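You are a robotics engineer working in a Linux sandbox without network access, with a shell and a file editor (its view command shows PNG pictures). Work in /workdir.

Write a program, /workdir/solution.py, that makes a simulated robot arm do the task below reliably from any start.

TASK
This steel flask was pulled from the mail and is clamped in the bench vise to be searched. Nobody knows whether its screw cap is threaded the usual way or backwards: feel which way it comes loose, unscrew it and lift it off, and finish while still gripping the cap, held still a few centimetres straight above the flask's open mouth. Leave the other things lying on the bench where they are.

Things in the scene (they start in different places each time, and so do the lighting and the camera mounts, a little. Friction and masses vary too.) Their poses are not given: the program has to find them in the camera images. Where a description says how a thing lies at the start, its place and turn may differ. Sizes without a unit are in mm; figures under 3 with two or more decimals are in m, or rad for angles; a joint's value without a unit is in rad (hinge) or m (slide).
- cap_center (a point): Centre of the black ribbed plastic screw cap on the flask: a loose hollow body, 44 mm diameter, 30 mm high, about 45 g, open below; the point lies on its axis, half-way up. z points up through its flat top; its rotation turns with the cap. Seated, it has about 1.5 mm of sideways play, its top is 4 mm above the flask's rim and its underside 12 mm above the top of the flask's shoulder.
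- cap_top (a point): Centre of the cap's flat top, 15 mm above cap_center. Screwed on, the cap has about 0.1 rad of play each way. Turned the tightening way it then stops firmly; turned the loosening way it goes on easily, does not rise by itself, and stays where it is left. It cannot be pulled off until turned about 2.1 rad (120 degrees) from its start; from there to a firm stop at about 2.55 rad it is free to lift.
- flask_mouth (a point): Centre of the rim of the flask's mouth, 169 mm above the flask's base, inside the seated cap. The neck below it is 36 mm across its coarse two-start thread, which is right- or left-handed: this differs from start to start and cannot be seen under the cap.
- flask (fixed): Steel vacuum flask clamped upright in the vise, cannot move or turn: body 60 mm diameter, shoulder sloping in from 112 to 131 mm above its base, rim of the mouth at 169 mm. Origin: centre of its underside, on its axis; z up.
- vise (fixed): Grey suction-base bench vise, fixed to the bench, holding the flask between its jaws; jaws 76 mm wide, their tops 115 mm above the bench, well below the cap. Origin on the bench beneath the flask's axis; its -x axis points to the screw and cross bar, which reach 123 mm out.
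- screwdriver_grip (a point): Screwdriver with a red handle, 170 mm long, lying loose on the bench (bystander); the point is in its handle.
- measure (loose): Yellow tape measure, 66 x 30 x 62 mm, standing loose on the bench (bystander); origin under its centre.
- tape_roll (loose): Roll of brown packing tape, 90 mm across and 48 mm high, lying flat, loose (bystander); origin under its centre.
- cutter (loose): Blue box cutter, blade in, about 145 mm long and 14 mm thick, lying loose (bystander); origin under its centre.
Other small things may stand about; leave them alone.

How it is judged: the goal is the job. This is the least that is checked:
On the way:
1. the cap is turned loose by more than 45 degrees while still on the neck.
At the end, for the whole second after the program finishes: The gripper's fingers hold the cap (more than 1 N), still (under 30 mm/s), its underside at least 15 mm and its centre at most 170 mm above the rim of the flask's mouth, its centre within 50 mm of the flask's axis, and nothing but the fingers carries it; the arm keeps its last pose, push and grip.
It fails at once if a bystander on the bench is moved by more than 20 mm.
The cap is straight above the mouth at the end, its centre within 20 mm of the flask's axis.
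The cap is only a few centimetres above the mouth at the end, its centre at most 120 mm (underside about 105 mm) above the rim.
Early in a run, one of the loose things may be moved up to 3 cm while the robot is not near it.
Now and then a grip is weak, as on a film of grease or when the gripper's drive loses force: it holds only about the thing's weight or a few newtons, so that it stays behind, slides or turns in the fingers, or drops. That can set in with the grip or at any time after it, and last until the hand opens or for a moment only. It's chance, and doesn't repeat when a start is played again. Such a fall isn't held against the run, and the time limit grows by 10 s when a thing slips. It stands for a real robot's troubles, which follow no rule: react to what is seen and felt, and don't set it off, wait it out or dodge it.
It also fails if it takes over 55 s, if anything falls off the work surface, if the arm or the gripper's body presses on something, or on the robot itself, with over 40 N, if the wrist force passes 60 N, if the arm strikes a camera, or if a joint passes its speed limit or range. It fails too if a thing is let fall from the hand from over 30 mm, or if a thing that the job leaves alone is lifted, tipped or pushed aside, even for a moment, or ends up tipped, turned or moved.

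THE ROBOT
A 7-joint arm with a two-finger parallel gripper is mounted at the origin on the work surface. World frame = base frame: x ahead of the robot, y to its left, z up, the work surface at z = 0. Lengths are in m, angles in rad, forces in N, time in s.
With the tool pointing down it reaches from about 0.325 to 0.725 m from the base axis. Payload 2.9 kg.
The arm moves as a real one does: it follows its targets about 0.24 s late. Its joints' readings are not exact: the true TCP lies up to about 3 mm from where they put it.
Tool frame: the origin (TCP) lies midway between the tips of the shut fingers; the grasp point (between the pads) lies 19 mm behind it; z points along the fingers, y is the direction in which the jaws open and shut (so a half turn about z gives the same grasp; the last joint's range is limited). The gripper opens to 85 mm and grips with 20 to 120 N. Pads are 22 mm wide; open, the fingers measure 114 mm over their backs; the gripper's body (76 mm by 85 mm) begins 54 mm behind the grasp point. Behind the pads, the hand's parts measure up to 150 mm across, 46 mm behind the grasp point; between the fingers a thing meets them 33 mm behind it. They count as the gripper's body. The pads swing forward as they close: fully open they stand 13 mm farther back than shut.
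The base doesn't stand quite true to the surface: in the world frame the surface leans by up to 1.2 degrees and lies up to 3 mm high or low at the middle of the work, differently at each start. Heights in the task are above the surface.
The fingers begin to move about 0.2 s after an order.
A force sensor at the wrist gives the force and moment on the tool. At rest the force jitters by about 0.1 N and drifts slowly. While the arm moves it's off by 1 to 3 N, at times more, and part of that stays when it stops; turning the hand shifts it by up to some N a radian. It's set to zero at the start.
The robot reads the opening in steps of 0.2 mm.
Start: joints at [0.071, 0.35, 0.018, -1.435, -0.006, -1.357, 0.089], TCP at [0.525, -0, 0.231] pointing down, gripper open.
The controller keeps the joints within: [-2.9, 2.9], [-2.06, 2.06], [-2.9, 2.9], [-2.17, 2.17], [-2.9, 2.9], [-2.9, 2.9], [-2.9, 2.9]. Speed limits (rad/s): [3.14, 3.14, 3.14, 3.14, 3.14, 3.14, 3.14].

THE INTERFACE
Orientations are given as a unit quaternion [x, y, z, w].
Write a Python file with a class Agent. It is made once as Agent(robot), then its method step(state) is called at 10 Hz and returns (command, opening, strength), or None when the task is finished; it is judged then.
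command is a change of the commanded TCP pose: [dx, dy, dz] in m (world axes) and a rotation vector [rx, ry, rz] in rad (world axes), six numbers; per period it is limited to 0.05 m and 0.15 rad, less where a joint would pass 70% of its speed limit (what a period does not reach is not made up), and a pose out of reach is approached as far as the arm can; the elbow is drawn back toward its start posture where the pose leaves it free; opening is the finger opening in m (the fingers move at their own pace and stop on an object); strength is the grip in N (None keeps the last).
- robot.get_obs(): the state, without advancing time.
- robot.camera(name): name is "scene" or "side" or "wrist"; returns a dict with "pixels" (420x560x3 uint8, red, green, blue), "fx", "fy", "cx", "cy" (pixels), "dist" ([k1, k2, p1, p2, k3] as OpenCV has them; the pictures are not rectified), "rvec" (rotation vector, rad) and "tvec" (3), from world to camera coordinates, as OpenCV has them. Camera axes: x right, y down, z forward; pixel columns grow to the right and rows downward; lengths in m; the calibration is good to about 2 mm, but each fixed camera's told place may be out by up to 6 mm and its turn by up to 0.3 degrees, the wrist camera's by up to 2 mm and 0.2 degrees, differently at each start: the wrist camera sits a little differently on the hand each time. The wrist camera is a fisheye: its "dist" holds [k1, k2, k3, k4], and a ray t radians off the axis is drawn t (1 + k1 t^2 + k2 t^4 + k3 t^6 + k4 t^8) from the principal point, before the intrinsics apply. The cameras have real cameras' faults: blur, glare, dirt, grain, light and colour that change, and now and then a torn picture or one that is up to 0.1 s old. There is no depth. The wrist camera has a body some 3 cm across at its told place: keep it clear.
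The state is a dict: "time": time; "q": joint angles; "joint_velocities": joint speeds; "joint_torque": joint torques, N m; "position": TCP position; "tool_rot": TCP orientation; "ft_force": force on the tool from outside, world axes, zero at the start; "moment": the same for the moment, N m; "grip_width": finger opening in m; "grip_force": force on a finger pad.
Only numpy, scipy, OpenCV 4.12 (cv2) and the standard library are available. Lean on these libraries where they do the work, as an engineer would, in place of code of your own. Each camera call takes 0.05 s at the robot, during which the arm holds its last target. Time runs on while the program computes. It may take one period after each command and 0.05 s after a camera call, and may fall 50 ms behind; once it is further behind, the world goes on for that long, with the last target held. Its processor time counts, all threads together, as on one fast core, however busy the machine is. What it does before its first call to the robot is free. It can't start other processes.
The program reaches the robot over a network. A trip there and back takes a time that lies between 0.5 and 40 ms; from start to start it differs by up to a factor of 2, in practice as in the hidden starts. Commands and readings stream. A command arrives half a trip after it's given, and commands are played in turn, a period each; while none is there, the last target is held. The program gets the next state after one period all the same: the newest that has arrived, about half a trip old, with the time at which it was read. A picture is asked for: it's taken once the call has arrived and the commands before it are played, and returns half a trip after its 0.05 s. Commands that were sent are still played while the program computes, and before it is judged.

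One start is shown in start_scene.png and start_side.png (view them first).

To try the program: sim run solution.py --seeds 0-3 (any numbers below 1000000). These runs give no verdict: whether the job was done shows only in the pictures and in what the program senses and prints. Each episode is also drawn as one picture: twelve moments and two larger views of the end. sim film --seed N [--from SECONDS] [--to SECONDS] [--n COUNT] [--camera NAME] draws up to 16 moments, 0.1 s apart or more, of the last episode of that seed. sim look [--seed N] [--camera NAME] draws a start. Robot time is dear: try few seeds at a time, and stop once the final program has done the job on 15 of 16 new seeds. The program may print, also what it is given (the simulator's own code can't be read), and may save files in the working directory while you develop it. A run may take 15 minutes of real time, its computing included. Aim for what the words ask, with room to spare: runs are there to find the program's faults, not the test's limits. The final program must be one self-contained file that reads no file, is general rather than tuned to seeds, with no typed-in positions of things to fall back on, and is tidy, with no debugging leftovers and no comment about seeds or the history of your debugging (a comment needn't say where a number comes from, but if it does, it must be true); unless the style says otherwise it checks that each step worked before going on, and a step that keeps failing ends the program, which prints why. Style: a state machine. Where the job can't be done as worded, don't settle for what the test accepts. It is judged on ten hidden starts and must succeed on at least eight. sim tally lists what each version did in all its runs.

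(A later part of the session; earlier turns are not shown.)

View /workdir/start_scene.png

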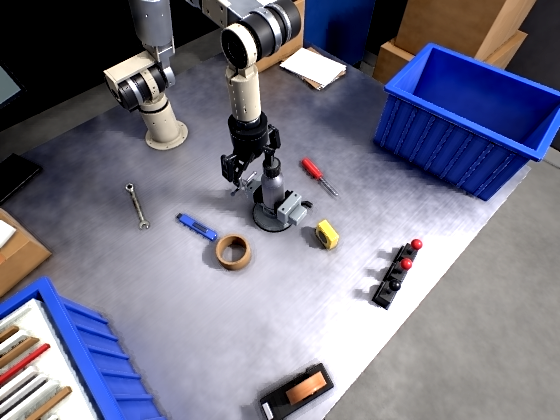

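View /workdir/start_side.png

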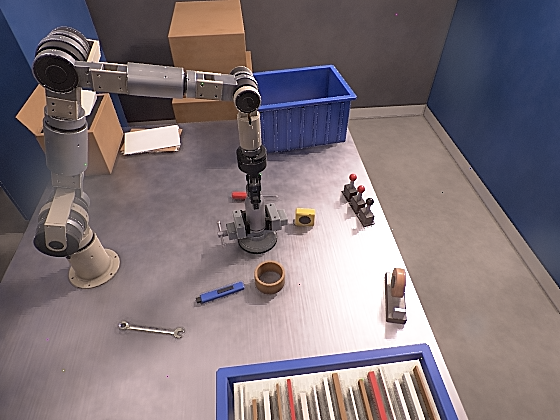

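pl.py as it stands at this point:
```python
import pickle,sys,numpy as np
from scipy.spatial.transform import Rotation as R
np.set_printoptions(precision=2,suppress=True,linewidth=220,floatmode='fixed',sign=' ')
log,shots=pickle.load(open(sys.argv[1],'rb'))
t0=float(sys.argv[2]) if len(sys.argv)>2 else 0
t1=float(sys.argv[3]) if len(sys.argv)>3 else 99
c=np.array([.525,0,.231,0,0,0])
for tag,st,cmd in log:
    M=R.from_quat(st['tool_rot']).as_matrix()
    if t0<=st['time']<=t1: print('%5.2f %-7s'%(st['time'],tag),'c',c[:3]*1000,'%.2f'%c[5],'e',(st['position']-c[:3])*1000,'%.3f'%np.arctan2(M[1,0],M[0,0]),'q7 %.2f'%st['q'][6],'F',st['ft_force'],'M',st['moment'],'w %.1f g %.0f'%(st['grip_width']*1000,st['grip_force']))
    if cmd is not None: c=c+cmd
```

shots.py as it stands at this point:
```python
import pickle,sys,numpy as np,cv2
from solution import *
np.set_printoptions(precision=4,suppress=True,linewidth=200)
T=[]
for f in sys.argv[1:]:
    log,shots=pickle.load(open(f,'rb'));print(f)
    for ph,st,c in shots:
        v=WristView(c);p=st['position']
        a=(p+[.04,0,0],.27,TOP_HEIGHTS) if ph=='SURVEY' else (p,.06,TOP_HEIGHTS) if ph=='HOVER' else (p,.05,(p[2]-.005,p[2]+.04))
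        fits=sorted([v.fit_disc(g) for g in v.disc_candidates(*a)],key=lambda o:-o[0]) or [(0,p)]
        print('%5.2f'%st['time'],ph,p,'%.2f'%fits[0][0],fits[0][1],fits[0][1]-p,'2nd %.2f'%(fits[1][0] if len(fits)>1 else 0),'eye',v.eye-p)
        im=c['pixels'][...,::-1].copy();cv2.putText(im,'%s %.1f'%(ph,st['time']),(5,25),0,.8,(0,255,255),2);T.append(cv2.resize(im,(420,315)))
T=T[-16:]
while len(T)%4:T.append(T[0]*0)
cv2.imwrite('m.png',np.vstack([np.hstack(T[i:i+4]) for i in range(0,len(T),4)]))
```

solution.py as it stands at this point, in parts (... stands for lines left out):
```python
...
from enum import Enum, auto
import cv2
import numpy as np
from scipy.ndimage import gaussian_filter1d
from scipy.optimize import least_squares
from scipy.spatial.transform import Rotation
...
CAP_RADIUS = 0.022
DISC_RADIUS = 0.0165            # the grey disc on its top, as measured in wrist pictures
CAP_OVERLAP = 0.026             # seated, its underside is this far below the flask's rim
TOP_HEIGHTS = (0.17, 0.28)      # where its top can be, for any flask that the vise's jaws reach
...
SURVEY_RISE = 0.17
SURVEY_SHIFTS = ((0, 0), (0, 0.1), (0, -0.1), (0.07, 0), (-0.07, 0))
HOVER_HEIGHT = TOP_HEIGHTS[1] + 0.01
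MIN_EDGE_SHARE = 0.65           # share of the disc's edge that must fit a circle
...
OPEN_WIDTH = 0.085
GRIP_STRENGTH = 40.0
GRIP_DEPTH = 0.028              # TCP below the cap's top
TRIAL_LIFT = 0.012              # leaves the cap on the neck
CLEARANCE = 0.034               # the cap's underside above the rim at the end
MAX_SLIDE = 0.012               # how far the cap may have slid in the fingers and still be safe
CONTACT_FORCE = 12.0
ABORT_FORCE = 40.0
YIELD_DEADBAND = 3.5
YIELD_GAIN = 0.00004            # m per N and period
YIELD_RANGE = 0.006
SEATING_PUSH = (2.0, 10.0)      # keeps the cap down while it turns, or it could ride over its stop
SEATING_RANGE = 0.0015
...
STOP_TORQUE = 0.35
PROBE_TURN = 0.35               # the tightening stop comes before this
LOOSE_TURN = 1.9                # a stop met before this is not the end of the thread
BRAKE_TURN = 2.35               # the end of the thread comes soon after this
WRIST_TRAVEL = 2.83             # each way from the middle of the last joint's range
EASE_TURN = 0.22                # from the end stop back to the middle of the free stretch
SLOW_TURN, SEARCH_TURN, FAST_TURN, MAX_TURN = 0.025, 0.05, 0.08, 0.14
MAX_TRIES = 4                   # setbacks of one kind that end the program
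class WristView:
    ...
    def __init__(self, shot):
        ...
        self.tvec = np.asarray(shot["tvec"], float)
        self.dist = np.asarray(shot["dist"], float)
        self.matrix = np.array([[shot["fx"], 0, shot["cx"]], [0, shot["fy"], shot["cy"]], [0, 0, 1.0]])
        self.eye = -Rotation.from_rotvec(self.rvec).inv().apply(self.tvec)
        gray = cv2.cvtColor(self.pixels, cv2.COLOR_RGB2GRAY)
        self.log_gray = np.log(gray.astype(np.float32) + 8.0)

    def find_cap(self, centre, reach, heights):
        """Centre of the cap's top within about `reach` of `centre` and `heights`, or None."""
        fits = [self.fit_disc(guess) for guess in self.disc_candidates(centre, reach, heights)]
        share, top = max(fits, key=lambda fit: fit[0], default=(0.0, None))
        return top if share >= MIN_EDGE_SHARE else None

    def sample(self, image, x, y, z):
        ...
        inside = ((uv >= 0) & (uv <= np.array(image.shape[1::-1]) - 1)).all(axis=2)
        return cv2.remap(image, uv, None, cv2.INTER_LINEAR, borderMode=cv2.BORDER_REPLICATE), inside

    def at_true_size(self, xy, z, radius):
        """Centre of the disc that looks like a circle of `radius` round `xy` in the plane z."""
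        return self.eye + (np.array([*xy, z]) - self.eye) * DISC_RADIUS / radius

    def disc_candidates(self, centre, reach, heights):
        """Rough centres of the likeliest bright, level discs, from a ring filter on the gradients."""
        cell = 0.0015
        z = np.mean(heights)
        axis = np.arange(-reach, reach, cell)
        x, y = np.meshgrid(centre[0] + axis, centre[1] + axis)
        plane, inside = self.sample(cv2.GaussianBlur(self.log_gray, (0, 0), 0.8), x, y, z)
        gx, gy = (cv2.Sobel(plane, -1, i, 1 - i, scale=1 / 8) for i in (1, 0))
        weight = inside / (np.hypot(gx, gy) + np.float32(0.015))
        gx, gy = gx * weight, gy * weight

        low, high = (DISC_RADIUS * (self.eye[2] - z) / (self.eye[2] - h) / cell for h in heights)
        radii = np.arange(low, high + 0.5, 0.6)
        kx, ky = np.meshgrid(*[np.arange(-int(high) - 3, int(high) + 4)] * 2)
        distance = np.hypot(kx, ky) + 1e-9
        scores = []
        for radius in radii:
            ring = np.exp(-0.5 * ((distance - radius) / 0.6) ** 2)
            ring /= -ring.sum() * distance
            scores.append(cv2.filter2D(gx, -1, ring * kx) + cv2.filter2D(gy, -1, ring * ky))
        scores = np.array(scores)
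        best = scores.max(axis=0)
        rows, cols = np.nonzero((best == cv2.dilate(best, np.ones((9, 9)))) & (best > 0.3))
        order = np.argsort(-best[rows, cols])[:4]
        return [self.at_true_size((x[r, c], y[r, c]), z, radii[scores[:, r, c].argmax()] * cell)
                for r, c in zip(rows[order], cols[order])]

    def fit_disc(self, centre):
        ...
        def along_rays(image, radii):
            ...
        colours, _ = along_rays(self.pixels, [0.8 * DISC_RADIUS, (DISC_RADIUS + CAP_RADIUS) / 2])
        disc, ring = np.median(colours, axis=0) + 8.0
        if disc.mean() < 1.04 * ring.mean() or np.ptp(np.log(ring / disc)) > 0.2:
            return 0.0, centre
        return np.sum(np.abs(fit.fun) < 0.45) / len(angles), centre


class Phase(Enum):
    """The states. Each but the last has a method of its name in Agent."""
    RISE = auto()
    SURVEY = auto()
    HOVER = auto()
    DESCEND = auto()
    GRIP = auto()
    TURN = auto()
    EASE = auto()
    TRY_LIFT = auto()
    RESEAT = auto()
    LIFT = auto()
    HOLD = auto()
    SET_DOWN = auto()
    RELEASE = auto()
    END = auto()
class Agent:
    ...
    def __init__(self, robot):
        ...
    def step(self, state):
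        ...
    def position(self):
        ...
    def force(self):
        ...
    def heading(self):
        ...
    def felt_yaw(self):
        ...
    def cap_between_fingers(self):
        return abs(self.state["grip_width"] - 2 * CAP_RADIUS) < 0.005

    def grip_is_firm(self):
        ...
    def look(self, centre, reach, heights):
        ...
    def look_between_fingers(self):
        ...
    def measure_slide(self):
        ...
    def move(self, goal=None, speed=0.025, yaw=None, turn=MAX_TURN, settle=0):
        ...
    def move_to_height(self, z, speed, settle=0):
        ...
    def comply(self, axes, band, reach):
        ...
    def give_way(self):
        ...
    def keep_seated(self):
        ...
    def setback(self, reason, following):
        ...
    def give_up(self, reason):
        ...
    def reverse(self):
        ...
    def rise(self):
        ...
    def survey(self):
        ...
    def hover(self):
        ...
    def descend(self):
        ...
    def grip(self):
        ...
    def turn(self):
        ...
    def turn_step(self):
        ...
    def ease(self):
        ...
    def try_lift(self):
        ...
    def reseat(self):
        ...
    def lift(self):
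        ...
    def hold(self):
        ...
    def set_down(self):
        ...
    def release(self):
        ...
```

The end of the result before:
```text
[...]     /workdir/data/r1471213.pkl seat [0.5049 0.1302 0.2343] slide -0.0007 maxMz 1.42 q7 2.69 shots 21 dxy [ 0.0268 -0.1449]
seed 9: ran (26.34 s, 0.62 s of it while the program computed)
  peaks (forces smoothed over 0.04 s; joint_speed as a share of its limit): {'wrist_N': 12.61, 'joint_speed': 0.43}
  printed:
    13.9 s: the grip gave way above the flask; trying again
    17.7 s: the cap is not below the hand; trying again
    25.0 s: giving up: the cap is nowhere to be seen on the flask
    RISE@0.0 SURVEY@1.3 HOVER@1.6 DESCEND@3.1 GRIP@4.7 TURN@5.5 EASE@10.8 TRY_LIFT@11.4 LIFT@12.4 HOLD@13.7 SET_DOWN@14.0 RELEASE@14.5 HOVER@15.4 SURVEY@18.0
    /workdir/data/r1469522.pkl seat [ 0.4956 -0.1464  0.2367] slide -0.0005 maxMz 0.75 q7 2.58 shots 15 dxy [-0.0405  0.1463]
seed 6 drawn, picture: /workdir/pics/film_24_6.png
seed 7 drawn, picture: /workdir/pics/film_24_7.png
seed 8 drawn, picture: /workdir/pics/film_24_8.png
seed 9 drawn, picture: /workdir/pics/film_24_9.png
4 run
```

```bash
cd /workdir; sim film --seed 6 --from 13.4 --to 17 --n 16 --camera wrist; python3 pl.py data/r1468815.pkl 13.3 16; python3 shots.py data/r1470969.pkl data/r1471213.pkl | tail -30
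```

View /workdir/m.png

```text
picture: /workdir/pics/part_0_6.png
13.31 LIFT    c [ 572.08   70.00  270.42] 2.60 e [ 0.16 -0.01 -4.72] 2.598 q7 -2.36 F [-1.07 -2.05  0.03] M [-0.05  0.05 -0.03] w 43.2 g 41
13.41 LIFT    c [ 572.08   70.00  270.42] 2.60 e [ 0.07 -0.00 -2.13] 2.598 q7 -2.36 F [-1.38 -1.54  0.12] M [-0.04  0.04 -0.03] w 43.2 g 41
13.51 HOLD    c [ 572.08   70.00  270.42] 2.60 e [-0.01 -0.00 -0.88] 2.598 q7 -2.36 F [-1.18 -1.16 -0.12] M [-0.05  0.05 -0.03] w 43.2 g 41
13.69 HOLD    c [ 572.08   70.00  270.42] 2.60 e [-0.02 -0.02  0.21] 2.598 q7 -2.36 F [-1.13 -1.62  0.62] M [-0.05  0.03 -0.03] w 45.9 g 0
13.79 SET_DOWN c [ 572.08   70.00  270.42] 2.60 e [ 0.01 -0.03  0.47] 2.598 q7 -2.36 F [-1.06 -1.68  0.68] M [-0.05  0.04 -0.04] w 45.9 g 0
13.89 SET_DOWN c [ 572.08   70.00  266.42] 2.60 e [-0.01 -0.02  4.62] 2.598 q7 -2.36 F [-0.98 -1.58  0.72] M [-0.05  0.03 -0.04] w 45.9 g 0
13.99 SET_DOWN c [ 572.08   70.00  262.42] 2.60 e [-0.13 -0.06  8.63] 2.598 q7 -2.36 F [-1.11 -1.49  0.61] M [-0.05  0.04 -0.04] w 45.9 g 0
14.09 SET_DOWN c [ 572.08   70.00  258.42] 2.60 e [ 0.20 -0.10 12.61] 2.598 q7 -2.36 F [-1.60 -1.52  1.15] M [-0.05  0.07 -0.02] w 45.9 g 0
14.19 SET_DOWN c [ 572.08   70.00  254.42] 2.60 e [  0.61   0.03  13.82] 2.598 q7 -2.37 F [-1.02 -1.06  0.82] M [-0.05  0.04 -0.02] w 37.8 g 0
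14.29 RELEASE c [ 572.08   70.00  254.42] 2.60 e [  0.31   0.05  10.19] 2.598 q7 -2.37 F [-1.22 -1.31  0.93] M [-0.05  0.03 -0.03] w 22.7 g 0
14.39 RELEASE c [ 572.63   69.51  265.92] 2.59 e [-0.48  0.51 -4.48] 2.598 q7 -2.37 F [-1.49 -1.50  0.88] M [-0.05  0.03 -0.02] w 7.6 g 0
14.49 RELEASE c [ 572.63   69.51  265.92] 2.59 e [-0.58  0.43 -5.91] 2.598 q7 -2.37 F [-1.23 -1.34  1.03] M [-0.05  0.04 -0.03] w 0.0 g 0
14.59 RELEASE c [ 572.63   69.51  265.92] 2.59 e [-1.61  0.10 -5.58] 2.596 q7 -2.36 F [-1.51 -1.29  0.69] M [-0.05  0.07 -0.02] w 8.4 g 0
14.69 RELEASE c [ 572.63   69.51  265.92] 2.59 e [-1.04 -0.08 -2.97] 2.594 q7 -2.36 F [-0.80 -1.55  1.08] M [-0.04  0.03 -0.03] w 23.2 g 0
14.79 RELEASE c [ 572.63   69.51  265.92] 2.59 e [-0.61 -0.06 -1.44] 2.593 q7 -2.36 F [-1.23 -1.29  0.85] M [-0.04  0.03 -0.03] w 38.3 g 0
14.89 RELEASE c [ 572.63   69.51  265.92] 2.59 e [-0.36 -0.03 -0.66] 2.592 q7 -2.36 F [-1.25 -1.28  0.97] M [-0.04  0.03 -0.02] w 53.2 g 0
14.99 RELEASE c [ 572.63   69.51  265.92] 2.59 e [-0.21 -0.02 -0.25] 2.592 q7 -2.36 F [-1.18 -1.32  0.93] M [-0.04  0.03 -0.03] w 67.7 g 0
15.09 RELEASE c [ 572.63   69.51  265.92] 2.59 e [-0.13 -0.01 -0.03] 2.591 q7 -2.36 F [-1.06 -1.40  0.90] M [-0.05  0.04 -0.03] w 81.1 g 0
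15.19 HOVER   c [ 572.63   69.51  265.92] 2.59 e [-0.07 -0.01  0.11] 2.591 q7 -2.36 F [-1.02 -1.37  0.75] M [-0.04  0.03 -0.03] w 85.0 g 0
15.29 HOVER   c [ 571.86   69.38  290.90] 2.45 e [  0.68   0.12 -24.79] 2.591 q7 -2.36 F [-1.10 -1.41  0.60] M [-0.05  0.02 -0.03] w 85.0 g 0
15.39 HOVER   c [ 571.85   69.38  291.31] 2.31 e [  0.33   0.08 -20.97] 2.562 q7 -2.34 F [-0.97 -0.77 -0.32] M [-0.04  0.05 -0.02] w 85.0 g 0
15.49 HOVER   c [ 571.85   69.38  291.31] 2.17 e [  0.64  -0.05 -11.76] 2.487 q7 -2.26 F [-1.21 -1.81  0.46] M [-0.04  0.03 -0.03] w 85.0 g 0
15.59 HOVER   c [ 571.85   69.38  291.31] 2.03 e [ 0.50 -0.08 -5.50] 2.380 q7 -2.16 F [-0.85 -0.99  0.48] M [-0.04  0.04 -0.03] w 85.0 g 0
15.69 HOVER   c [ 571.85   69.38  291.31] 1.89 e [ 0.26 -0.05 -2.47] 2.256 q7 -2.04 F [-0.95 -0.82  0.87] M [-0.04  0.04 -0.03] w 85.0 g 0
15.79 HOVER   c [ 571.85   69.38  291.31] 1.75 e [ 0.13 -0.01 -1.00] 2.122 q7 -1.92 F [-1.30 -1.89  1.57] M [-0.04  0.04 -0.04] w 85.0 g 0
15.89 HOVER   c [ 571.85   69.38  291.31] 1.61 e [ 0.05  0.03 -0.33] 1.983 q7 -1.78 F [-1.25 -1.23 -0.09] M [-0.04  0.04 -0.05] w 85.0 g 0
15.99 HOVER   c [ 571.85   69.38  291.31] 1.47 e [ 0.02  0.07 -0.03] 1.842 q7 -1.65 F [-1.17 -0.35  0.76] M [-0.03  0.04 -0.04] w 85.0 g 0
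26.93 SURVEY [ 0.526  -0.095   0.4018] 0.90 [ 0.6081 -0.0695  0.2677] [ 0.0821  0.0255 -0.1341] 2nd 0.50 eye [0.074  0.0168 0.1427]
28.27 HOVER [ 0.6071 -0.0713  0.2931] 0.42 [ 0.632  -0.0474  0.2777] [ 0.025   0.0239 -0.0153] 2nd 0.30 eye [ 0.0759 -0.0072  0.1422]
28.27 HOVER [ 0.6071 -0.0713  0.2931] 0.42 [ 0.6315 -0.0731  0.1946] [ 0.0244 -0.0018 -0.0985] 2nd 0.42 eye [ 0.0762 -0.0069  0.1416]
29.73 SURVEY [ 0.595  -0.0004  0.4005] 0.44 [0.584  0.0853 0.1513] [-0.011   0.0857 -0.2492] 2nd 0.37 eye [ 0.0759 -0.0071  0.1425]
29.73 SURVEY [ 0.595  -0.0004  0.4005] 0.47 [ 0.6303 -0.0468  0.1849] [ 0.0353 -0.0464 -0.2156] 2nd 0.42 eye [ 0.0759 -0.007   0.1429]
31.24 SURVEY [ 0.456  -0.0001  0.4012] 0.73 [0.5639 0.0988 0.2472] [ 0.1079  0.0989 -0.154 ] 2nd 0.44 eye [ 0.0765 -0.0069  0.1423]
32.78 HOVER [0.5626 0.0978 0.292 ] 0.43 [0.6076 0.0692 0.2526] [ 0.045  -0.0287 -0.0394] 2nd 0.41 eye [0.0746 0.0143 0.1426]
32.78 HOVER [0.5626 0.0978 0.292 ] 0.43 [0.6152 0.0685 0.2376] [ 0.0526 -0.0293 -0.0544] 2nd 0.38 eye [0.075  0.015  0.1423]
data/r1471213.pkl
 1.28 SURVEY [0.5249 0.0002 0.4004] 1.00 [0.5072 0.13   0.2361] [-0.0176  0.1297 -0.1643] 2nd 0.48 eye [ 0.0762 -0.0047  0.1424]
 2.75 HOVER [0.5081 0.1293 0.2927] 1.00 [0.5052 0.1304 0.2339] [-0.0029  0.0011 -0.0588] 2nd 0.46 eye [0.0733 0.021  0.1421]
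 4.33 DESCEND [0.5055 0.13   0.2083] 1.00 [0.5049 0.1302 0.2343] [-0.0005  0.0002  0.0261] 2nd 0.41 eye [0.0732 0.0208 0.1423]
 6.92 HOVER [0.505  0.1307 0.2894] 1.00 [0.5046 0.1307 0.2339] [-0.0004  0.     -0.0555] 2nd 0.41 eye [0.0734 0.0207 0.1428]
 8.51 DESCEND [0.5049 0.1303 0.2083] 1.00 [0.5043 0.1305 0.2343] [-0.0006  0.0002  0.026 ] 2nd 0.43 eye [0.0732 0.021  0.1423]
11.09 HOVER [0.5043 0.1309 0.2893] 1.00 [0.5041 0.1308 0.2339] [-0.0002 -0.0001 -0.0553] 2nd 0.40 eye [0.0735 0.0208 0.1428]
12.68 DESCEND [0.5044 0.1304 0.2083] 1.00 [0.5038 0.1306 0.2343] [-0.0006  0.0002  0.026 ] 2nd 0.40 eye [0.0732 0.0211 0.1423]
21.67 TRY_LIFT [0.5041 0.1305 0.2169] 1.00 [0.5036 0.1297 0.2436] [-0.0006 -0.0008  0.0267] 2nd 0.43 eye [-0.0699  0.0297  0.1429]
23.15 HOLD [0.5043 0.1305 0.2685] 1.00 [0.5036 0.1297 0.2952] [-0.0007 -0.0008  0.0267] 2nd 0.40 eye [-0.0702  0.0295  0.1426]
27.13 HOVER [0.5042 0.1322 0.2909] 0.48 [0.5418 0.1014 0.2575] [ 0.0375 -0.0309 -0.0334] 2nd 0.33 eye [0.0736 0.0211 0.1422]
27.13 HOVER [0.5042 0.1322 0.2909] 0.48 [0.5421 0.1015 0.2574] [ 0.0379 -0.0308 -0.0336] 2nd 0.46 eye [0.0741 0.0214 0.1419]
28.50 SURVEY [0.5242 0.1002 0.4009] 0.54 [0.5128 0.1245 0.2362] [-0.0115  0.0243 -0.1647] 2nd 0.41 eye [0.0733 0.0214 0.1425]
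28.50 SURVEY [0.5242 0.1002 0.4009] 0.53 [0.5129 0.1244 0.2369] [-0.0113  0.0242 -0.164 ] 2nd 0.49 eye [0.0738 0.0218 0.1423]
30.29 SURVEY [ 0.526  -0.0948  0.4013] 0.50 [0.5224 0.1066 0.266 ] [-0.0035  0.2014 -0.1353] 2nd 0.43 eye [0.0728 0.0204 0.1426]
30.29 SURVEY [ 0.526  -0.0948  0.4013] 0.56 [ 0.5612 -0.0558  0.1994] [ 0.0353  0.039  -0.202 ] 2nd 0.44 eye [0.0728 0.0168 0.1424]
31.77 SURVEY [0.5945 0.001  0.4015] 0.49 [ 0.5908 -0.0164  0.2169] [-0.0037 -0.0174 -0.1846] 2nd 0.48 eye [0.0732 0.0215 0.1425]
31.77 SURVEY [0.5945 0.001  0.4015] 0.49 [ 0.5904 -0.0161  0.2168] [-0.004  -0.017  -0.1847] 2nd 0.42 eye [0.0733 0.0216 0.1424]
33.24 SURVEY [ 0.4561 -0.0006  0.4012] 0.54 [0.5142 0.1233 0.2415] [ 0.0581  0.1239 -0.1597] 2nd 0.43 eye [0.0732 0.0213 0.1423]
33.24 SURVEY [ 0.4561 -0.0006  0.4012] 0.71 [ 0.5315 -0.0152  0.2645] [ 0.0754 -0.0147 -0.1367] 2nd 0.57 eye [0.0727 0.0215 0.1424]
34.76 HOVER [ 0.5309 -0.0181  0.2937] 0.52 [ 0.5068 -0.0247  0.1614] [-0.024  -0.0066 -0.1323] 2nd 0.47 eye [ 0.0762 -0.      0.1422]
34.76 HOVER [ 0.5309 -0.0181  0.2937] 0.46 [ 0.4945 -0.0145  0.19  ] [-0.0364  0.0036 -0.1038] 2nd 0.39 eye [0.0766 0.0017 0.1413]
```

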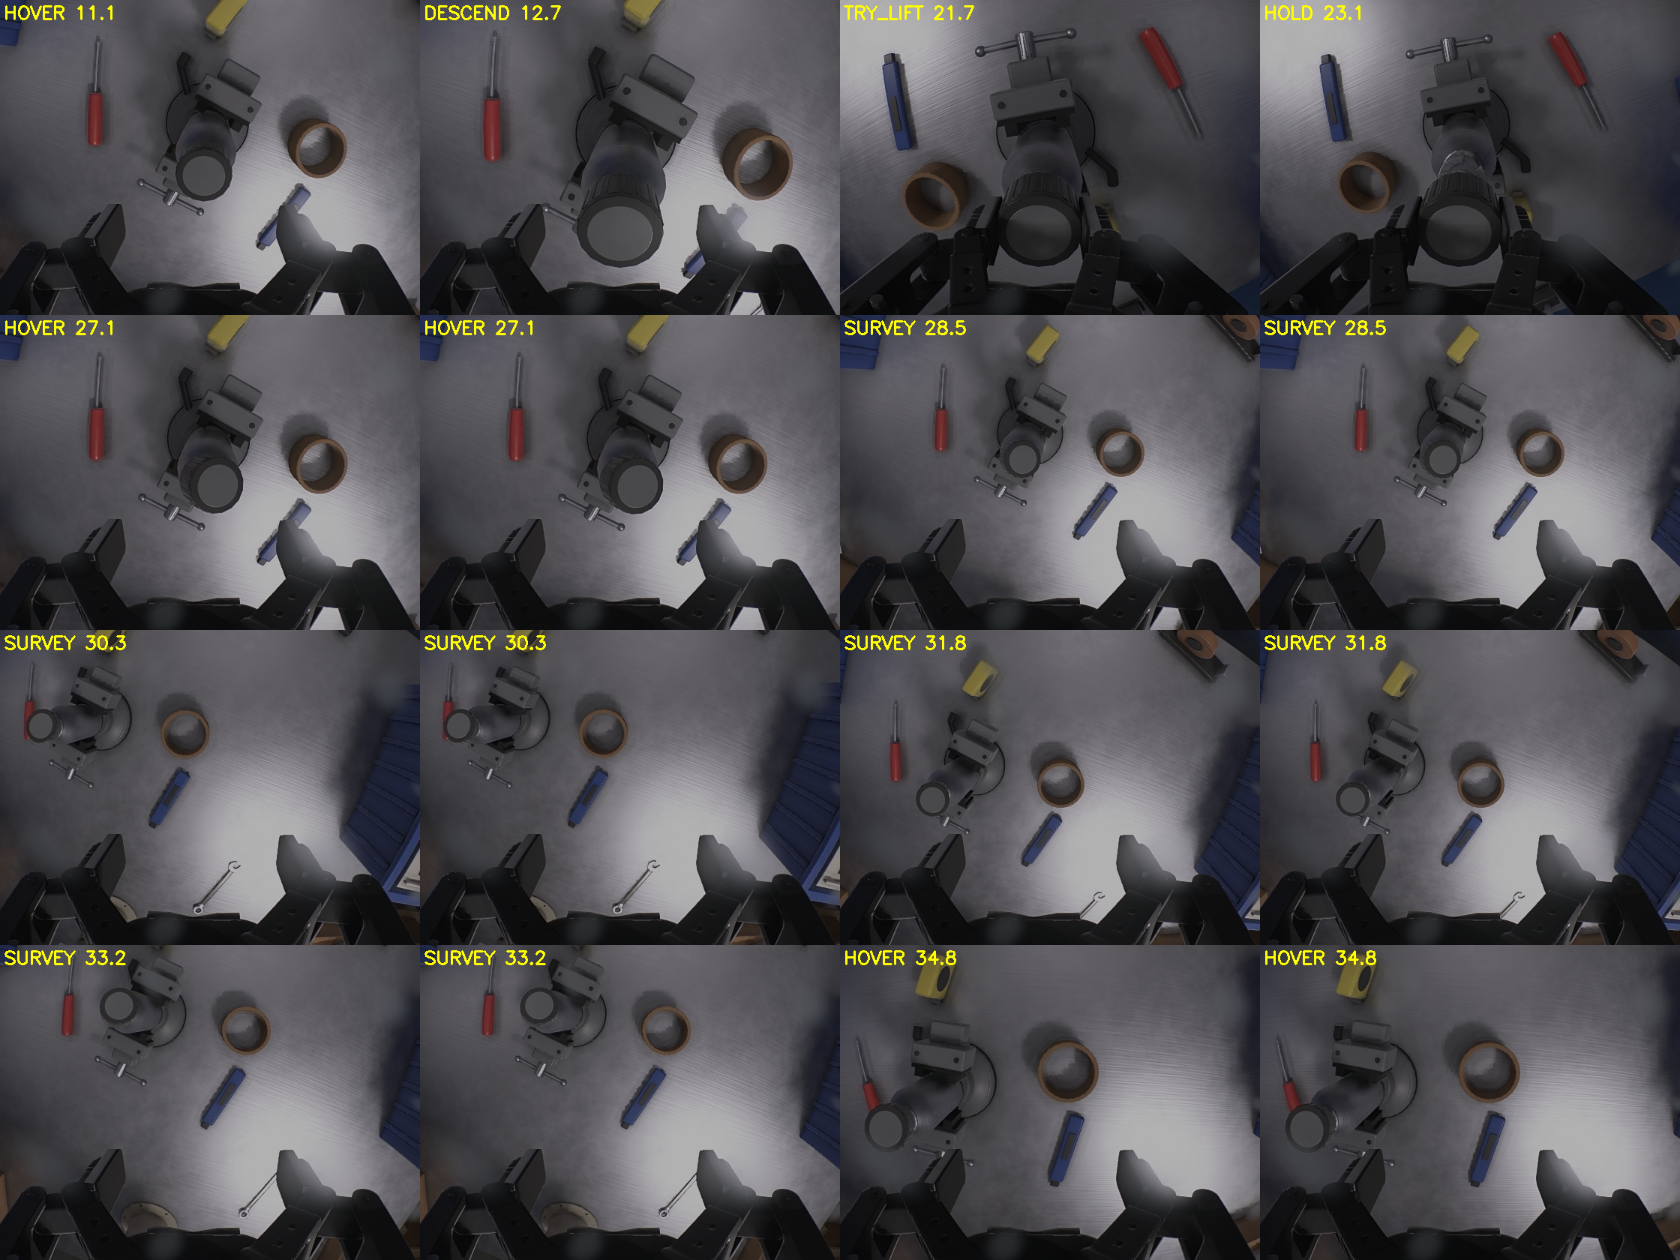

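```bash
cd /workdir; python3 - <<'E'
import pickle,cv2,numpy as np
from solution import *
T=[]
for f in ['r1468815','r1470969','r1471213','r1469522']:
    log,shots=pickle.load(open(f'data/{f}.pkl','rb'))
    i=max(k for k,s in enumerate(shots) if s[0]=='HOLD')
    T.append(np.hstack([shots[k][2]['pixels'][...,::-1] for k in (i+1,i+3,i+5)]))
    if f=='r1470969':
        for k,s in enumerate(shots): print(k,s[0],s[1]['time'])
cv2.imwrite('m.png',np.vstack(T))
E
```

View /workdir/m.png

```text
0 SURVEY 1.2917
1 HOVER 2.7333
2 DESCEND 4.3083
3 HOVER 6.8833
4 DESCEND 8.4667
5 TRY_LIFT 18.3417
6 HOLD 19.825
7 HOVER 23.8
8 HOVER 23.8
9 SURVEY 25.15
10 SURVEY 25.15
11 SURVEY 26.925
12 HOVER 28.275
13 HOVER 28.275
14 SURVEY 29.725
15 SURVEY 29.725
16 SURVEY 31.2417
17 HOVER 32.7833
18 HOVER 32.7833
```

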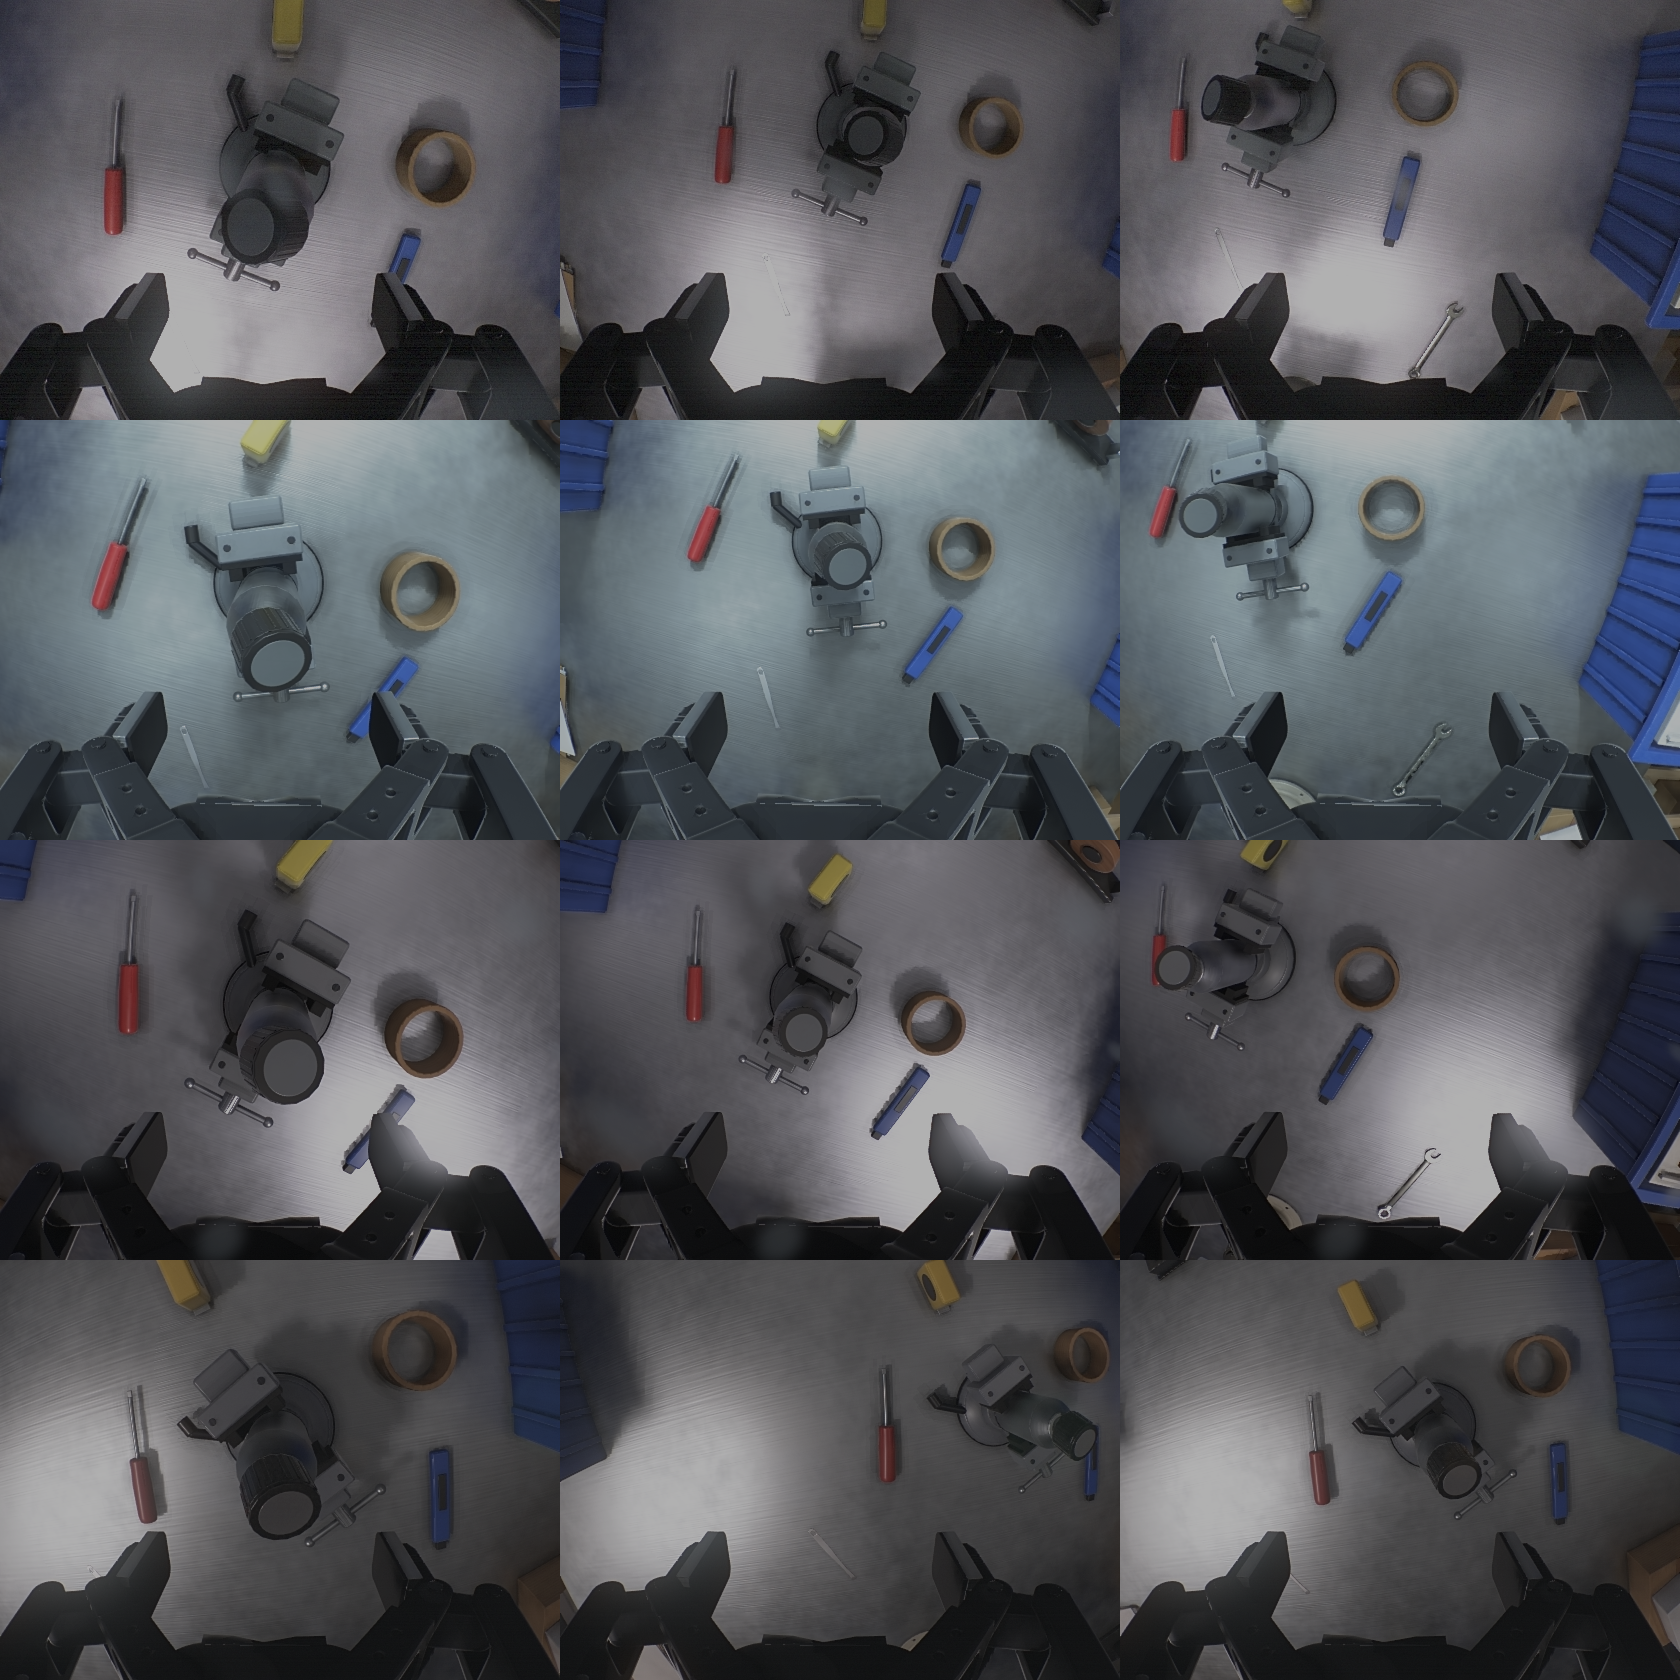

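```bash
cd /workdir; python3 - <<'E'
s=open('solution.py').read()
def rep(a,b):
    global s
    assert s.count(a)==1,a
    s=s.replace(a,b)
a=s.index("    def find_cap");b=s.index("    def disc_candidates")
s=s[:a]+'''    def find_cap(self, centre, reach, heights, may_tilt):
        """Centre of the cap's top within about `reach` of `centre` and `heights`, or None."""
        fits = [self.fit_disc(guess, may_tilt) for guess in self.disc_candidates(centre, reach, heights)]
        share, top = max(fits, key=lambda fit: fit[0], default=(0.0, None))
        return top if share >= MIN_EDGE_SHARE else None

    def sample(self, image, points):
        """Values of `image` at a grid of world points, and which of them are in view."""
        uv = cv2.fisheye.projectPoints(points.reshape(1, -1, 3), self.rvec, self.tvec,
                                       self.matrix, self.dist)[0]
        uv = uv.reshape(*points.shape[:2], 2).astype(np.float32)
        inside = ((uv >= 0) & (uv <= np.array(image.shape[1::-1]) - 1)).all(axis=2)
        return cv2.remap(image, uv, None, cv2.INTER_LINEAR, borderMode=cv2.BORDER_REPLICATE), inside

'''+s[b:]
rep('''        x, y = np.meshgrid(centre[0] + axis, centre[1] + axis)
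        plane, inside = self.sample(cv2.GaussianBlur(self.log_gray, (0, 0), 0.8), x, y, z)
''','''        grid = np.dstack(np.meshgrid(centre[0] + axis, centre[1] + axis, [z]))
        plane, inside = self.sample(cv2.GaussianBlur(self.log_gray, (0, 0), 0.8), grid)
''')
a=s.index("        return [self.at_true_size");b=s.index("class Phase")
s=s[:a]+'''        # A disc that looks too large in the plane is that much nearer to the camera.
        return [self.eye + (grid[r, c] - self.eye) * DISC_RADIUS / (radii[scores[:, r, c].argmax()] * cell)
                for r, c in zip(rows[order], cols[order])]

    def fit_disc(self, guess, may_tilt):
        """Fit the disc's edge near `guess`. Returns the share of it that fits, and its centre."""
        angles = np.linspace(0, 2 * np.pi, 90, endpoint=False)
        circle = np.column_stack([np.cos(angles), np.sin(angles), np.zeros_like(angles)])

        def tilt(pose):
            return Rotation.from_rotvec([*pose[3:], 0] if may_tilt else [0, 0, 0])

        def spokes(pose, radii):
            return pose[:3] + tilt(pose).apply(circle)[:, None] * radii[:, None]

        def misfit_mm(pose, rays):
            normal, centre = tilt(pose).apply([0, 0, 1]), pose[:3] - self.eye
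            hits = rays * (centre @ normal / (rays @ normal))[:, None]
            return 1000 * (np.linalg.norm(hits - centre, axis=1) - DISC_RADIUS)

        pose = np.array([*guess, 0, 0]) if may_tilt else guess
        for span in (0.004, 0.003, 0.0015) if may_tilt else (0.003, 0.0015):
            radii = DISC_RADIUS + np.linspace(-span, span, 41)
            points = spokes(pose, radii)
            values, inside = self.sample(self.log_gray, points)
            slope = gaussian_filter1d(values, 0.0004 / (radii[1] - radii[0]), order=1, mode="nearest")
            edge = slope.argmin(axis=1)
            seen = inside.all(axis=1) & (edge > 0) & (edge < len(radii) - 1)
            if seen.mean() < 0.35:
                return 0.0, guess
            fit = least_squares(misfit_mm, pose, args=(points[seen, edge[seen]] - self.eye,),
                                loss="soft_l1" if span > 0.003 else "cauchy", f_scale=0.25,
                                x_scale=[0.001, 0.001, 0.003, 0.1, 0.1][:len(pose)], max_nfev=15)
            pose = fit.x

        # The ring round the disc is darker and of the same hue, unlike the tape round a roll's hole.
        colours, _ = self.sample(self.pixels, spokes(pose, DISC_RADIUS * np.array([0.8, 1.11])))
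        disc, ring = np.median(colours, axis=0) + 8.0
        if disc.mean() < 1.04 * ring.mean() or np.ptp(np.log(ring / disc)) > 0.2:
            return 0.0, guess
        if np.linalg.norm(pose[:3] - guess) > 0.25 * np.linalg.norm(guess - self.eye):
            return 0.0, guess
        return np.sum(np.abs(fit.fun) < 0.45) / len(angles), pose[:3]


'''+s[b:]
rep("CAP_RADIUS) < 0.005","CAP_RADIUS) < 0.005")
open('solution.py','w').write(s)
E
cat > off.py <<'E'
import pickle,glob,time,numpy as np,sys
from solution import *
np.set_printoptions(precision=1,suppress=True,linewidth=200)
for f in sys.argv[1:]:
    log,shots=pickle.load(open(f,'rb'));print(f);loose=False;seat=None
    for ph,st,c in shots:
        v=WristView(c);p=st['position']
        loose|=ph=='TRY_LIFT'
        tilt=loose and ph!='SURVEY'
        a=(p+[.04,0,0],.27,TOP_HEIGHTS) if ph=='SURVEY' else (p,.06,TOP_HEIGHTS) if ph=='HOVER' else (p,.05,(p[2]-.005,p[2]+.04))
        t=time.process_time()
        fits=sorted([v.fit_disc(g,tilt) for g in v.disc_candidates(*a)],key=lambda o:-o[0]) or [(0,p)]
        if seat is None and ph=='DESCEND': seat=fits[0][1]
        print('%5.2f %-9s'%(st['time'],ph),'%.2f'%fits[0][0],'2nd %.2f'%(fits[1][0] if len(fits)>1 else 0),'tcp',1000*(fits[0][1]-p),'seat',1000*(fits[0][1]-(0 if seat is None else seat)),'cpu %.2f'%(time.process_time()-t))
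E
OMP_NUM_THREADS=1 python3 off.py data/{r1468815,r1470969,r1471213,r1469522}.pkl
```

```text
data/r1468815.pkl
 1.28 SURVEY    1.00 2nd 0.43 tcp [  48.7   70.6 -162.2] seat [573.5  70.8 238.2] cpu 0.24
 2.66 HOVER     1.00 2nd 0.43 tcp [ -1.    0.9 -56.4] seat [572.6  70.5 237.4] cpu 0.08
 4.24 DESCEND   0.91 2nd 0.38 tcp [-1.3 -0.1 24.9] seat [0. 0. 0.] cpu 0.08
12.12 TRY_LIFT  1.00 2nd 0.52 tcp [ 0.1  0.4 26.4] seat [ 0.4  0.5 10.5] cpu 0.11
13.51 HOLD      1.00 2nd 0.44 tcp [ 0.   0.4 27.1] seat [ 0.4  0.5 60.2] cpu 0.10
17.49 HOVER     0.62 2nd 0.54 tcp [ -23.9   12.6 -112.6] seat [-22.6  13.9 -58.6] cpu 0.12
17.49 HOVER     0.62 2nd 0.59 tcp [ -20.5   12.9 -105.4] seat [-19.3  14.1 -51.4] cpu 0.15
18.86 SURVEY    0.44 2nd 0.40 tcp [ 114.8    4.5 -177.3] seat [ 68.3  35.2 -13.9] cpu 0.21
18.86 SURVEY    0.48 2nd 0.44 tcp [ 101.6 -147.2 -220.3] seat [  55.  -116.5  -56.9] cpu 0.22
20.64 SURVEY    0.78 2nd 0.51 tcp [  83.8   -4.8 -130.9] seat [  37.8 -170.    34.4] cpu 0.22
20.64 SURVEY    0.50 2nd 0.49 tcp [-204.4  -90.8 -185.5] seat [-250.5 -256.1  -20.2] cpu 0.22
22.13 SURVEY    0.50 2nd 0.38 tcp [-276.7 -146.4 -248.6] seat [-253.8 -216.5  -83.7] cpu 0.24
22.13 SURVEY    0.50 2nd 0.42 tcp [-268.5 -142.6 -240.1] seat [-245.6 -212.6  -75.1] cpu 0.21
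23.73 SURVEY    0.48 2nd 0.43 tcp [-234.6  -46.7 -192.8] seat [-350.1 -117.1  -28. ] cpu 0.24
23.73 SURVEY    0.46 2nd 0.37 tcp [ 139.4  -76.3 -217.5] seat [  23.9 -146.7  -52.7] cpu 0.19
data/r1470969.pkl
 1.29 SURVEY    1.00 2nd 0.79 tcp [  42.8  110.5 -164.4] seat [567.9 111.1 236.4] cpu 0.26
 2.73 HOVER     1.00 2nd 0.46 tcp [ -0.7   0.7 -57.1] seat [566.9 110.8 235.5] cpu 0.08
 4.31 DESCEND   1.00 2nd 0.42 tcp [ 0.1  0.8 27.1] seat [0. 0. 0.] cpu 0.08
 6.88 HOVER     1.00 2nd 0.41 tcp [  0.1   0.6 -53.1] seat [-0.2  0.1 -0.6] cpu 0.08
 8.47 DESCEND   1.00 2nd 0.38 tcp [ 0.1  0.8 27. ] seat [-0.2 -0.   0. ] cpu 0.08
18.34 TRY_LIFT  1.00 2nd 0.48 tcp [ 0.8 -0.4 27.5] seat [-0.8 -1.   8.2] cpu 0.10
19.82 HOLD      1.00 2nd 0.49 tcp [ 0.6 -0.4 27.2] seat [-0.1 -1.3 60. ] cpu 0.09
23.80 HOVER     1.00 2nd 0.51 tcp [ -4.5  -4.7 -55.9] seat [-2.9 -8.8  1.8] cpu 0.12
23.80 HOVER     1.00 2nd 0.57 tcp [ -4.6  -4.7 -56. ] seat [-3.  -8.8  1.6] cpu 0.12
25.15 SURVEY    0.48 2nd 0.38 tcp [  81.9 -116.3 -232.2] seat [  40.3 -124.8  -68.6] cpu 0.19
25.15 SURVEY    0.53 2nd 0.43 tcp [  82.7 -121.1 -249.5] seat [  41.1 -129.6  -85.9] cpu 0.21
26.93 SURVEY    0.90 2nd 0.53 tcp [  82.1   25.5 -134.1] seat [  41.3 -180.1   31.6] cpu 0.22
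28.27 HOVER     0.80 2nd 0.56 tcp [ 40.3   1.7 -78.2] seat [  80.6 -180.2  -21.3] cpu 0.14
28.27 HOVER     0.87 2nd 0.56 tcp [ 41.3   1.9 -78.8] seat [  81.6 -180.   -21.9] cpu 0.16
29.73 SURVEY    0.48 2nd 0.42 tcp [  34.9  -46.4 -216.7] seat [  63.2 -157.4  -52.3] cpu 0.24
29.73 SURVEY    0.47 2nd 0.44 tcp [ -10.9   85.7 -249. ] seat [ 17.3 -25.2 -84.6] cpu 0.19
31.24 SURVEY    0.73 2nd 0.46 tcp [ 107.9   98.9 -153.9] seat [ -2.9 -11.7  11.1] cpu 0.19
32.78 HOVER     1.00 2nd 0.54 tcp [  1.3   3.9 -54.4] seat [-2.9 -8.8  1.5] cpu 0.13
32.78 HOVER     1.00 2nd 0.56 tcp [  1.3   3.9 -54.4] seat [-2.9 -8.8  1.5] cpu 0.13
data/r1471213.pkl
 1.28 SURVEY    1.00 2nd 0.50 tcp [ -17.6  129.7 -164.3] seat [507.2 130.  236.1] cpu 0.22
 2.75 HOVER     1.00 2nd 0.43 tcp [ -2.9   1.1 -58.8] seat [505.2 130.4 233.9] cpu 0.09
 4.33 DESCEND   1.00 2nd 0.42 tcp [-0.5  0.2 26.1] seat [0. 0. 0.] cpu 0.08
 6.92 HOVER     1.00 2nd 0.39 tcp [ -0.4   0.  -55.5] seat [-0.4  0.5 -0.5] cpu 0.09
 8.51 DESCEND   1.00 2nd 0.41 tcp [-0.5  0.2 26. ] seat [-0.6  0.3 -0. ] cpu 0.07
11.09 HOVER     1.00 2nd 0.38 tcp [ -0.2  -0.1 -55.3] seat [-0.9  0.5 -0.4] cpu 0.09
12.68 DESCEND   1.00 2nd 0.38 tcp [-0.6  0.2 26. ] seat [-1.1  0.4 -0. ] cpu 0.08
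21.67 TRY_LIFT  1.00 2nd 0.49 tcp [-0.3 -0.9 26.2] seat [-1.1 -0.6  8.7] cpu 0.10
23.15 HOLD      1.00 2nd 0.49 tcp [-0.4 -0.9 26.1] seat [-1.  -0.7 60.3] cpu 0.11
27.13 HOVER     1.00 2nd 0.48 tcp [  8.7  -8.4 -53.1] seat [ 8.  -6.4  3.6] cpu 0.16
27.13 HOVER     1.00 2nd 0.53 tcp [  8.7  -8.4 -53.1] seat [ 8.  -6.4  3.5] cpu 0.13
28.50 SURVEY    0.50 2nd 0.38 tcp [ -11.4   24.3 -164.2] seat [ 7.9 -5.8  2.3] cpu 0.23
28.50 SURVEY    0.58 2nd 0.46 tcp [ -11.1   24.2 -163. ] seat [ 8.2 -5.8  3.5] cpu 0.21
30.29 SURVEY    0.80 2nd 0.47 tcp [  39.9   33.9 -133.8] seat [  61.  -191.1   33.2] cpu 0.20
30.29 SURVEY    0.51 2nd 0.47 tcp [  35.4   38.9 -200.5] seat [  56.4 -186.1  -33.5] cpu 0.20
31.77 SURVEY    0.46 2nd 0.46 tcp [  -3.6  -17.3 -183.9] seat [  86.  -146.5  -16.8] cpu 0.21
31.77 SURVEY    0.50 2nd 0.41 tcp [  -3.7  -16.9 -183.7] seat [  85.8 -146.2  -16.6] cpu 0.20
33.24 SURVEY    0.56 2nd 0.47 tcp [  58.2  123.5 -158.4] seat [ 9.4 -7.3  8.5] cpu 0.20
33.24 SURVEY    0.71 2nd 0.53 tcp [  75.4  -14.6 -136.6] seat [  26.6 -145.4   30.3] cpu 0.20
34.76 HOVER     0.57 2nd 0.50 tcp [ 28.4  22.1 -55.8] seat [  54.3 -126.2    3.6] cpu 0.12
34.76 HOVER     0.63 2nd 0.51 tcp [ 41.3 -14.9 -62.9] seat [  67.2 -163.3   -3.5] cpu 0.12
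data/r1469522.pkl
 1.28 SURVEY    1.00 2nd 0.46 tcp [ -29.  -145.8 -165.4] seat [ 495.8 -145.8  235.9] cpu 0.26
 2.88 HOVER     1.00 2nd 0.49 tcp [ -2.1  -5.7 -55.1] seat [ 495.9 -146.2  236.4] cpu 0.08
 4.47 DESCEND   1.00 2nd 0.43 tcp [-1.2 -1.9 27.8] seat [0. 0. 0.] cpu 0.08
12.25 TRY_LIFT  1.00 2nd 0.63 tcp [ 1.3 -0.6 27.5] seat [0.5 0.7 8. ] cpu 0.11
13.74 HOLD      1.00 2nd 0.66 tcp [ 1.1 -0.9 27.4] seat [ 0.1 -1.1 58.6] cpu 0.12
17.73 HOVER     1.00 2nd 0.47 tcp [-11.5  -6.2 -51.9] seat [-9.7 -4.8  0.5] cpu 0.13
17.73 HOVER     1.00 2nd 0.43 tcp [-11.6  -6.2 -52.1] seat [-9.8 -4.8  0.3] cpu 0.13
19.70 SURVEY    0.47 2nd 0.41 tcp [  -8.  -146.  -209.6] seat [ 20.7 100.1 -45.2] cpu 0.21
19.70 SURVEY    0.46 2nd 0.42 tcp [  -8.6 -146.6 -212.4] seat [ 20.2  99.5 -48. ] cpu 0.20
21.51 SURVEY    0.68 2nd 0.49 tcp [  53.8 -121.3 -133.6] seat [ 83.2 -73.9  30.9] cpu 0.21
21.51 SURVEY    0.40 2nd 0.39 tcp [  56.6 -124.9 -152.6] seat [ 86.  -77.4  12. ] cpu 0.21
23.02 SURVEY    0.40 2nd 0.37 tcp [  21.7 -172.8 -140.2] seat [120.7 -26.6  24.6] cpu 0.22
23.02 SURVEY    0.39 2nd 0.39 tcp [  22.9 -167.4 -130.5] seat [122.  -21.1  34.3] cpu 0.22
24.62 SURVEY    0.44 2nd 0.44 tcp [  93.2 -169.7 -136.4] seat [ 53.7 -23.3  28.1] cpu 0.21
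24.62 SURVEY    0.47 2nd 0.46 tcp [  92.6 -169.9 -137.6] seat [ 53.1 -23.6  26.9] cpu 0.22
```

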